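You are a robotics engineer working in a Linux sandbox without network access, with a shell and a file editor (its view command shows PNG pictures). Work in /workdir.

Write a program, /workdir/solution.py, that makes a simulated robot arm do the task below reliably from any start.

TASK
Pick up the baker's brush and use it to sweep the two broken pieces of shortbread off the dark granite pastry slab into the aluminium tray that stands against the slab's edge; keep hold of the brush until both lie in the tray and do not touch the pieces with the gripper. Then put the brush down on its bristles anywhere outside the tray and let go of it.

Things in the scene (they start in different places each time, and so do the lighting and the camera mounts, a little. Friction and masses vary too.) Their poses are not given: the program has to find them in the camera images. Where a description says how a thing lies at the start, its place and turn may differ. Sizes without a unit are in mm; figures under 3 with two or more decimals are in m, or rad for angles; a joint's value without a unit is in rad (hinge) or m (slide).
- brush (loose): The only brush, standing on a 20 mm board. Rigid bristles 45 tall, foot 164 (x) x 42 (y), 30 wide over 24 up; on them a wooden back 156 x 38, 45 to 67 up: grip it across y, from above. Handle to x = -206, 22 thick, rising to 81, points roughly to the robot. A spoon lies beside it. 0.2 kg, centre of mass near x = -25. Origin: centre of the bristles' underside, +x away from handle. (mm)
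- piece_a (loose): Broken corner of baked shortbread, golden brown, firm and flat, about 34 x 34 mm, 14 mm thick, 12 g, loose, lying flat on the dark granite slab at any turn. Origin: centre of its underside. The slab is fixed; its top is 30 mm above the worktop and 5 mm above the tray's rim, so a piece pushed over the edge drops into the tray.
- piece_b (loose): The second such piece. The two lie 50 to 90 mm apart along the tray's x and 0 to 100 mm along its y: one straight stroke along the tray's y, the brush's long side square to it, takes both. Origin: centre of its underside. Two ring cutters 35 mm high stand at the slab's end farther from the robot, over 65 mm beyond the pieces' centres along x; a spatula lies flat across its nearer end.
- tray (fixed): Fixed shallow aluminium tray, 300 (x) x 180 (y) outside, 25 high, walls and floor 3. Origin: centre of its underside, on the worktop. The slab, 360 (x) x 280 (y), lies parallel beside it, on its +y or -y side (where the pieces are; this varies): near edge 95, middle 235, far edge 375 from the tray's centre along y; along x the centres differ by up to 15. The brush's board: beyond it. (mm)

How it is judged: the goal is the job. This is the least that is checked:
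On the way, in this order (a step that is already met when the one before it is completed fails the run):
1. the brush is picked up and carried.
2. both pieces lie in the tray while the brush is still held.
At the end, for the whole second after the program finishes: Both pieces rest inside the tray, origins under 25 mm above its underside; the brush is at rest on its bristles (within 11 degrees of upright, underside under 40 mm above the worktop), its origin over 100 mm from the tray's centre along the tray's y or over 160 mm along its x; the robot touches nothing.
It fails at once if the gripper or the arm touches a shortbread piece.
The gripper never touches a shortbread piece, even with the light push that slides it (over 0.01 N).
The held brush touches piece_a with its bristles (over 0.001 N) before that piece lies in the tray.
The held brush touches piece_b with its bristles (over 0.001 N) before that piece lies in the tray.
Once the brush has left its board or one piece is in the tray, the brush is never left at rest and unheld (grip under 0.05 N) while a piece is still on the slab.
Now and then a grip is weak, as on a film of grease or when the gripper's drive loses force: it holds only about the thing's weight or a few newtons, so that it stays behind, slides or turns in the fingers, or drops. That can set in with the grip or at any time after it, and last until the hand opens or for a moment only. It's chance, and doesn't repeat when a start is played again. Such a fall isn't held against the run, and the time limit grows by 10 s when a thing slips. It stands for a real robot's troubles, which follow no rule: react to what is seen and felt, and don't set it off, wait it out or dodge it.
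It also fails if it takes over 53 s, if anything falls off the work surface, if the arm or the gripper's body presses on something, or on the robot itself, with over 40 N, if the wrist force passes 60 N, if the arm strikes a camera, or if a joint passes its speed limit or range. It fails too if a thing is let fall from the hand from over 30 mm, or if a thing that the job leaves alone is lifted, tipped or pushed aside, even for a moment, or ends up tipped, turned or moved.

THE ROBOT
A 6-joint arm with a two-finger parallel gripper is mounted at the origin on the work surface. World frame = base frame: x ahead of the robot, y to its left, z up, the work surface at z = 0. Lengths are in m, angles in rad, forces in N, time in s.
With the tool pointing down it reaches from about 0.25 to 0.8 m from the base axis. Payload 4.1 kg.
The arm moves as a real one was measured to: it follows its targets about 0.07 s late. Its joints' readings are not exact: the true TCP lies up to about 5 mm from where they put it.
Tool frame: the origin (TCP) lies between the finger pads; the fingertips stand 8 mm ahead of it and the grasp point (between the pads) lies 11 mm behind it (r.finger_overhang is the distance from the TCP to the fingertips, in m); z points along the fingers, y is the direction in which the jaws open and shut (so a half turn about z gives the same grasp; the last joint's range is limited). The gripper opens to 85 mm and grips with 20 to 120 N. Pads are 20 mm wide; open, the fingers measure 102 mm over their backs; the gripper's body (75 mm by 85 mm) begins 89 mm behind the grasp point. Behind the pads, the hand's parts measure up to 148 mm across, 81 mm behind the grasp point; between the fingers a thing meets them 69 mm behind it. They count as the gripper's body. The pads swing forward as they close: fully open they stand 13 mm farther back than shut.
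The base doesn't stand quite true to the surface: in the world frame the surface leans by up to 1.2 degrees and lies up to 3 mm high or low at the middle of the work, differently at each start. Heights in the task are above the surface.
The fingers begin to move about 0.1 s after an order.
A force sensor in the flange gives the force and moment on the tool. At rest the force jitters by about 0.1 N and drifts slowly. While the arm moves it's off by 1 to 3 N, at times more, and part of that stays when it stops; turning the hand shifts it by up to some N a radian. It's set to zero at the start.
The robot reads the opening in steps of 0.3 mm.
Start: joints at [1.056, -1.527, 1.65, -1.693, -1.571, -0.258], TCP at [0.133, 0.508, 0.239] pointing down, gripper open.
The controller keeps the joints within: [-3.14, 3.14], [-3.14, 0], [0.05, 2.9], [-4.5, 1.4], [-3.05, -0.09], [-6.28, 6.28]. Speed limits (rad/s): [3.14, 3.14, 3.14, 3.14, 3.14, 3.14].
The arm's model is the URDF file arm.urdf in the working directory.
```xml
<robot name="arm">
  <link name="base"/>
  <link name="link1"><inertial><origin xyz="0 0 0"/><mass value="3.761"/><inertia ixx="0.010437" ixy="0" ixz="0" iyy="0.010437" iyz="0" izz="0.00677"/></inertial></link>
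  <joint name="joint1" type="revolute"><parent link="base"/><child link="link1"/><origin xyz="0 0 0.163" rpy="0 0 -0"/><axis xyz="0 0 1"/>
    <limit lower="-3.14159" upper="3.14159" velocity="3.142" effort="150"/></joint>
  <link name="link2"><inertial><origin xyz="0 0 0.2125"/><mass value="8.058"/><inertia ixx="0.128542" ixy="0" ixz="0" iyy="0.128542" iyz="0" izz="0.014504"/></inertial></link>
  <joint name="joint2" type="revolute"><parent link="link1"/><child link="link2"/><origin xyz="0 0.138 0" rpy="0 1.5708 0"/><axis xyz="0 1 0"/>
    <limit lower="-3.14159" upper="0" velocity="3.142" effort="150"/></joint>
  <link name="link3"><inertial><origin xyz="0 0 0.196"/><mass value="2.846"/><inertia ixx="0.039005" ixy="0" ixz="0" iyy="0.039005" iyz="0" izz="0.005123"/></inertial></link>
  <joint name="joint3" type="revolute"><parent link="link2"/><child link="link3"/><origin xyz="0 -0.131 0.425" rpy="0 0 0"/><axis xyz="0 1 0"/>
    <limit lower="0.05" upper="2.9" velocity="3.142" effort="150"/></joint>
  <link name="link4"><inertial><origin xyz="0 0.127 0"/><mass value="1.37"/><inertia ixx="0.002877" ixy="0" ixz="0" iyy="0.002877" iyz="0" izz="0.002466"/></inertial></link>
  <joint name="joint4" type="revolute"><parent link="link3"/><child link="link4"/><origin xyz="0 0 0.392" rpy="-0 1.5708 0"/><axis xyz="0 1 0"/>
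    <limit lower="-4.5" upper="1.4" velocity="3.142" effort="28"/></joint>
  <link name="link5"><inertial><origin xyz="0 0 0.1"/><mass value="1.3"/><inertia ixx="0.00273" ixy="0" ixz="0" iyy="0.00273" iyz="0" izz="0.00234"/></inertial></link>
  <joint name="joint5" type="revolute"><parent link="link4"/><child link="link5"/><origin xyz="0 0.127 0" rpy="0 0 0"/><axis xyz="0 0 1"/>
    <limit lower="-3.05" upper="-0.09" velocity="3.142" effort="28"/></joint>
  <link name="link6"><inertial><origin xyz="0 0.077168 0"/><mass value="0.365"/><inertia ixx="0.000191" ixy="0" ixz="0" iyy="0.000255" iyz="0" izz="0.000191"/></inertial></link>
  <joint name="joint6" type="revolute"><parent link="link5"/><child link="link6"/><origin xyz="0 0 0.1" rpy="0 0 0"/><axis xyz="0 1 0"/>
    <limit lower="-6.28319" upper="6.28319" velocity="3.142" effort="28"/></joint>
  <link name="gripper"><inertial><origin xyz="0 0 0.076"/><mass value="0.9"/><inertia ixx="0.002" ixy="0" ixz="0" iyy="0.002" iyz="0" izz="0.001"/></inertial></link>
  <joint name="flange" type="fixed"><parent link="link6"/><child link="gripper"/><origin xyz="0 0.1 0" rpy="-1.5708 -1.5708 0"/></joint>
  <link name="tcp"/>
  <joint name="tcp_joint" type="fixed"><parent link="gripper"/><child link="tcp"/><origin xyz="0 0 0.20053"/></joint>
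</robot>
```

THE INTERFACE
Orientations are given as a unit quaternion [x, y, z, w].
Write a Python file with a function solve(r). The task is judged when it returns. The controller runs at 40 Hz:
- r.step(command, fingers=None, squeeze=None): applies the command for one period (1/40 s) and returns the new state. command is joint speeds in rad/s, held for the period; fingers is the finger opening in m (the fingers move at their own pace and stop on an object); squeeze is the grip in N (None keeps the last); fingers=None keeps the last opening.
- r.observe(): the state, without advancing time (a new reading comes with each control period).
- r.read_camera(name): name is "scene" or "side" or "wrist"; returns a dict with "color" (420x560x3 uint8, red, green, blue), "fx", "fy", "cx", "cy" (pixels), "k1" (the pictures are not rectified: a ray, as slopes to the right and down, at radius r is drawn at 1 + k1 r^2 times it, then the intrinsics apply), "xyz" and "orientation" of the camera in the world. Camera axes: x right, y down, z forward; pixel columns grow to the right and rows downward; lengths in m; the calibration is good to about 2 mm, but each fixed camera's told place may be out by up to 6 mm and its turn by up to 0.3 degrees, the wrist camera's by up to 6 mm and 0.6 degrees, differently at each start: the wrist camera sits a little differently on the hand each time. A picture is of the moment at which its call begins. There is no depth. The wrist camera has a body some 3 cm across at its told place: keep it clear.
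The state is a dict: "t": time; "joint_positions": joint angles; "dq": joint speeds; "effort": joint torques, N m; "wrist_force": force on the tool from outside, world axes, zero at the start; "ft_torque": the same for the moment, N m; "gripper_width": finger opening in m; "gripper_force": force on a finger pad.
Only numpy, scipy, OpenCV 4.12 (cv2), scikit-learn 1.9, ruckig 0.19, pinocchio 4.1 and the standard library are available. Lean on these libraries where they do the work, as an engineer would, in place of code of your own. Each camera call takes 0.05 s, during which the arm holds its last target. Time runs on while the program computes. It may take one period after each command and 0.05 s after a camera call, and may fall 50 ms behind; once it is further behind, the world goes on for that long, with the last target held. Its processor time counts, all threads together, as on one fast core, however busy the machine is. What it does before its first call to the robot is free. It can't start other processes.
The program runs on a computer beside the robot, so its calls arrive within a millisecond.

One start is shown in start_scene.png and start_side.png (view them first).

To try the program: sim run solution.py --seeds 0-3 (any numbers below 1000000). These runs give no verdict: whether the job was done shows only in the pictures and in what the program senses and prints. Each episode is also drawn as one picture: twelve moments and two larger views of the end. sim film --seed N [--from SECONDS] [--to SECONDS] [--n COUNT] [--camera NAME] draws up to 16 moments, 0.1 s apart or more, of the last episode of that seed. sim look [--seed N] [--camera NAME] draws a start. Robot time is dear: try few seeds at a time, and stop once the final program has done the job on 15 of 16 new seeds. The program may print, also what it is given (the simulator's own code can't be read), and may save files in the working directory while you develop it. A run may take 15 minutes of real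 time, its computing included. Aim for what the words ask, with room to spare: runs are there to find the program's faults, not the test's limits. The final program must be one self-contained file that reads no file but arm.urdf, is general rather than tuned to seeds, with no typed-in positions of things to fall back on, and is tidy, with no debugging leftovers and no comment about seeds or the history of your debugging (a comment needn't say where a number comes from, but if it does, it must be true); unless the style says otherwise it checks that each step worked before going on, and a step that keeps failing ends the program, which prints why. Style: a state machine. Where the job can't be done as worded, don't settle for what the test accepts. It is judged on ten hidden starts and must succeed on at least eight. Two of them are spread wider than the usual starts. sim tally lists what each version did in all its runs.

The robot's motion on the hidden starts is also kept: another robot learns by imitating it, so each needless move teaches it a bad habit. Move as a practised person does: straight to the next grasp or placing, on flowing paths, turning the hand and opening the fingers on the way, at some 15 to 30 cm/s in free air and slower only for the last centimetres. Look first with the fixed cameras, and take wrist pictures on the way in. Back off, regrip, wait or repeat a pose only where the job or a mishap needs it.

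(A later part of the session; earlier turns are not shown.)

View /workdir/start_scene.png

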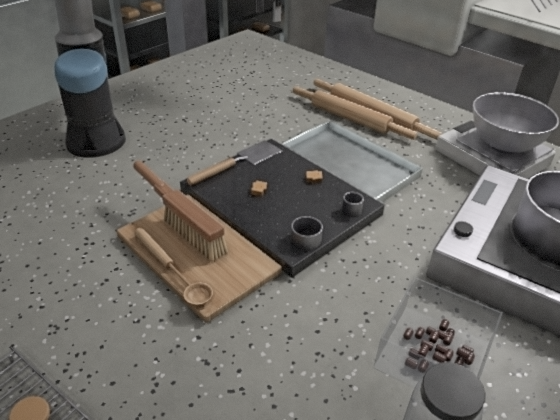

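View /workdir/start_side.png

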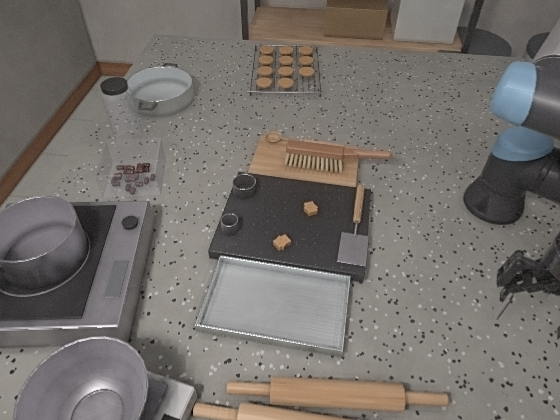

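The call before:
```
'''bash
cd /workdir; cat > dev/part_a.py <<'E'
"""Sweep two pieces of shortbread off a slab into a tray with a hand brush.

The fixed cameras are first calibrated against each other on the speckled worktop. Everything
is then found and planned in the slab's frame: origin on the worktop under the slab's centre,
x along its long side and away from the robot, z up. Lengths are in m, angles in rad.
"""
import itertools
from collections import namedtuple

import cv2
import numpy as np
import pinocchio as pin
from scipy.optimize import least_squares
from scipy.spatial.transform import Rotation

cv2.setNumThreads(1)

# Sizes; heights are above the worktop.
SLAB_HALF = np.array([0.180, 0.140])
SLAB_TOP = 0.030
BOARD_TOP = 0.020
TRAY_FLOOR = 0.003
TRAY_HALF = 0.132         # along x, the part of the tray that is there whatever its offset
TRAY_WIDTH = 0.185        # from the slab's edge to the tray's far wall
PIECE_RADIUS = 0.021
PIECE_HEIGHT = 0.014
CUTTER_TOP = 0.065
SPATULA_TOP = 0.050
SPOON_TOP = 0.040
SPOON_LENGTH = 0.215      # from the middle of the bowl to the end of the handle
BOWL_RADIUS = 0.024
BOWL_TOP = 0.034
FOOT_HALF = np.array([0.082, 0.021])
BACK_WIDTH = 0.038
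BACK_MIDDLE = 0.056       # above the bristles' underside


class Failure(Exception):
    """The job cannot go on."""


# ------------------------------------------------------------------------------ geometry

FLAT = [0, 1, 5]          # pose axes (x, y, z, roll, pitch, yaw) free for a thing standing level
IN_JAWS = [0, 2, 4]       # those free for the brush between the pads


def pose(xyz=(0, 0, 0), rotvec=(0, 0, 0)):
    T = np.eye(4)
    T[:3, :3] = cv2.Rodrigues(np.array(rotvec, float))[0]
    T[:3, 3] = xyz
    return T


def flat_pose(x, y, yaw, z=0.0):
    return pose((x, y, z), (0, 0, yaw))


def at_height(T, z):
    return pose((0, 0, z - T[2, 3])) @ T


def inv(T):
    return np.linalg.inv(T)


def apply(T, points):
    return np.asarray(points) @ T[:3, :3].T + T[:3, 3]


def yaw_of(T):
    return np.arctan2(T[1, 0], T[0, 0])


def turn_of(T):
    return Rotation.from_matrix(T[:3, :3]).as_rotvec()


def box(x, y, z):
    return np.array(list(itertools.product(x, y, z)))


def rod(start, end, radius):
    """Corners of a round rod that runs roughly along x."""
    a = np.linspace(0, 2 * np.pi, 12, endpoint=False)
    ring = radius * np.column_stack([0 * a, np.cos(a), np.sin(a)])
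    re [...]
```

View /workdir/dev/a.png

View /workdir/dev/b.png

```text
0 0.56 0.04 1 br [ -18. -221.] 13 0.8 P [-38.  35.  43.   8.] spoon (np.float64(0.05), array([ -23., -182.])) [np.float64(0.03)]
1 0.55 0.17 -1 br [-28. 229.] -14 0.83 P [-70.  21.  71. -94.] spoon (np.float64(0.16), array([ 87., 166.])) [np.float64(0.14)]
2 0.55 0.15 1 br [  40. -220.] -2 0.93 P [-22. -14. -38. 113.] spoon (np.float64(0.05), array([ 184., -146.])) [np.float64(0.18)]
3 0.56 0.53 -1 br [-18. 241.] -2 0.8 P [-54.  54. -55. -84.] spoon (np.float64(0.19), array([ 98., 172.])) [np.float64(0.41)]
4 0.53 0.48 -1 br [  3. 236.] 5 0.79 P [-39.  32. 107. -10.] spoon (np.float64(0.17), array([110., 164.])) [np.float64(0.58)]
5 0.55 0.07 1 br [ -57. -225.] 4 0.94 P [-65.  24.   9. -99.] spoon (np.float64(0.06), array([ 199., -182.])) [np.float64(0.04)]
6 0.55 0.05 1 br [ -35. -204.] 4 0.91 P [ -30. -113.] spoon (np.float64(0.08), array([ -44., -215.])) [np.float64(0.03)]
7 0.54 0.06 1 br [  35. -215.] 4 0.88 P [  57. -100.  -33. -107.] spoon (np.float64(0.07), array([ 130., -184.])) [np.float64(0.03)]
8 0.53 0.19 1 br [ -30. -216.] 3 0.85 P [-63. -93. -24.  80.] spoon (np.float64(0.06), array([ -44., -198.])) [np.float64(0.18)]
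9 0.54 0.04 1 br [  -7. -205.] -7 0.77 P [ 56.  64. -32.  20.] spoon (np.float64(0.09), array([ -38., -176.])) [np.float64(0.03)]
10 0.54 0.52 1 br [  55. -212.] -11 0.82 P [-46. -53. -38.  36.] spoon (np.float64(0.06), array([  67., -182.])) [np.float64(0.49)]
11 0.53 0.13 1 br [  24. -202.] -6 0.69 P [ -80.  -55.    9. -104.] spoon (np.float64(0.06), array([ -11., -182.])) [np.float64(0.08)]
12 0.56 0.07 -1 br [ 33. 280.] -4 0.84 P [-34. -53.  56.  75.] spoon (np.float64(0.21), array([104., 166.])) [np.float64(0.06)]
13 0.55 0.06 -1 br [-33. 259.] 21 0.85 P [ 59.  58. -47. -57.] spoon (np.float64(0.15), array([ 72., 164.])) [np.float64(0.04)]
14 0.54 0.14 1 br [ -10. -231.] 9 0.89 P [ -84. -102.   23.  -52.] spoon (np.float64(0.06), array([  48., -179.])) [np.float64(0.08)]
15 0.54 0.15 1 br [  52. -227.] 3 0.89 P [-17. -18.  -9.  81.] spoon (np.float64(0.06), array([ 139., -215.])) [np.float64(0.22)]
16 0.52 0.19 -1 br [ 44. 269.] -15 0.86 P [ 20. -90.  41.  73.] spoon (np.float64(0.23), array([ 90., 169.])) [np.float64(0.27)]
17 0.43 0.03 1 br [ -37. -211.] 11 0.89 P [-14.  40.  72.  76.] spoon (np.float64(0.07), array([  16., -178.])) [np.float64(0.07)]
18 0.41 0.11 1 br [   1. -214.] 18 0.88 P [-19.  -9. -87. -14.] spoon (np.float64(0.07), array([  94., -184.])) [np.float64(0.12)]
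19 0.40 0.13 1 br [   4. -205.] -3 0.86 P [ 85. 104.  25. -68.] spoon (np.float64(0.07), array([ -44., -176.])) [np.float64(0.17)]
20 0.40 0.04 1 br [ -40. -229.] 4 0.87 P [ 64.  -9. -47.  71.] spoon (np.float64(0.05), array([ 178., -152.])) [np.float64(0.05)]
21 0.39 0.15 1 br [  31. -229.] 5 0.88 P [ 15. -76. -10.  55.] spoon (np.float64(0.05), array([ 110., -179.])) [np.float64(0.11)]
Traceback (most recent call last):
  File "/workdir/dev/t5.py", line 19, in <module>
    pl=Planner(side,C,SP,spoon); st=pl.plan(P,[]); t2=time.process_time()
                                    ~~~~~~~^^^^^^
  File "/workdir/dev/part_a.py", line 545, in plan
    options = [[self.best_stroke(pieces, [], in_tray)]]
                ~~~~~~~~~~~~~~~~^^^^^^^^^^^^^^^^^^^^^
  File "/workdir/dev/part_a.py", line 560, in best_stroke
    cost, paths, ends = self.judge(trials, pieces, spared, in_tray)
                        ~~~~~~~~~~^^^^^^^^^^^^^^^^^^^^^^^^^^^^^^^^^
  File "/workdir/dev/part_a.py", line 604, in judge
    paths = self.paths(trials, np.array(pieces))
  File "/workdir/dev/part_a.py", line 576, in paths
    rear = min(self.side * piece[1] for piece in pieces)
ValueError: min() iterable argument is empty
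```

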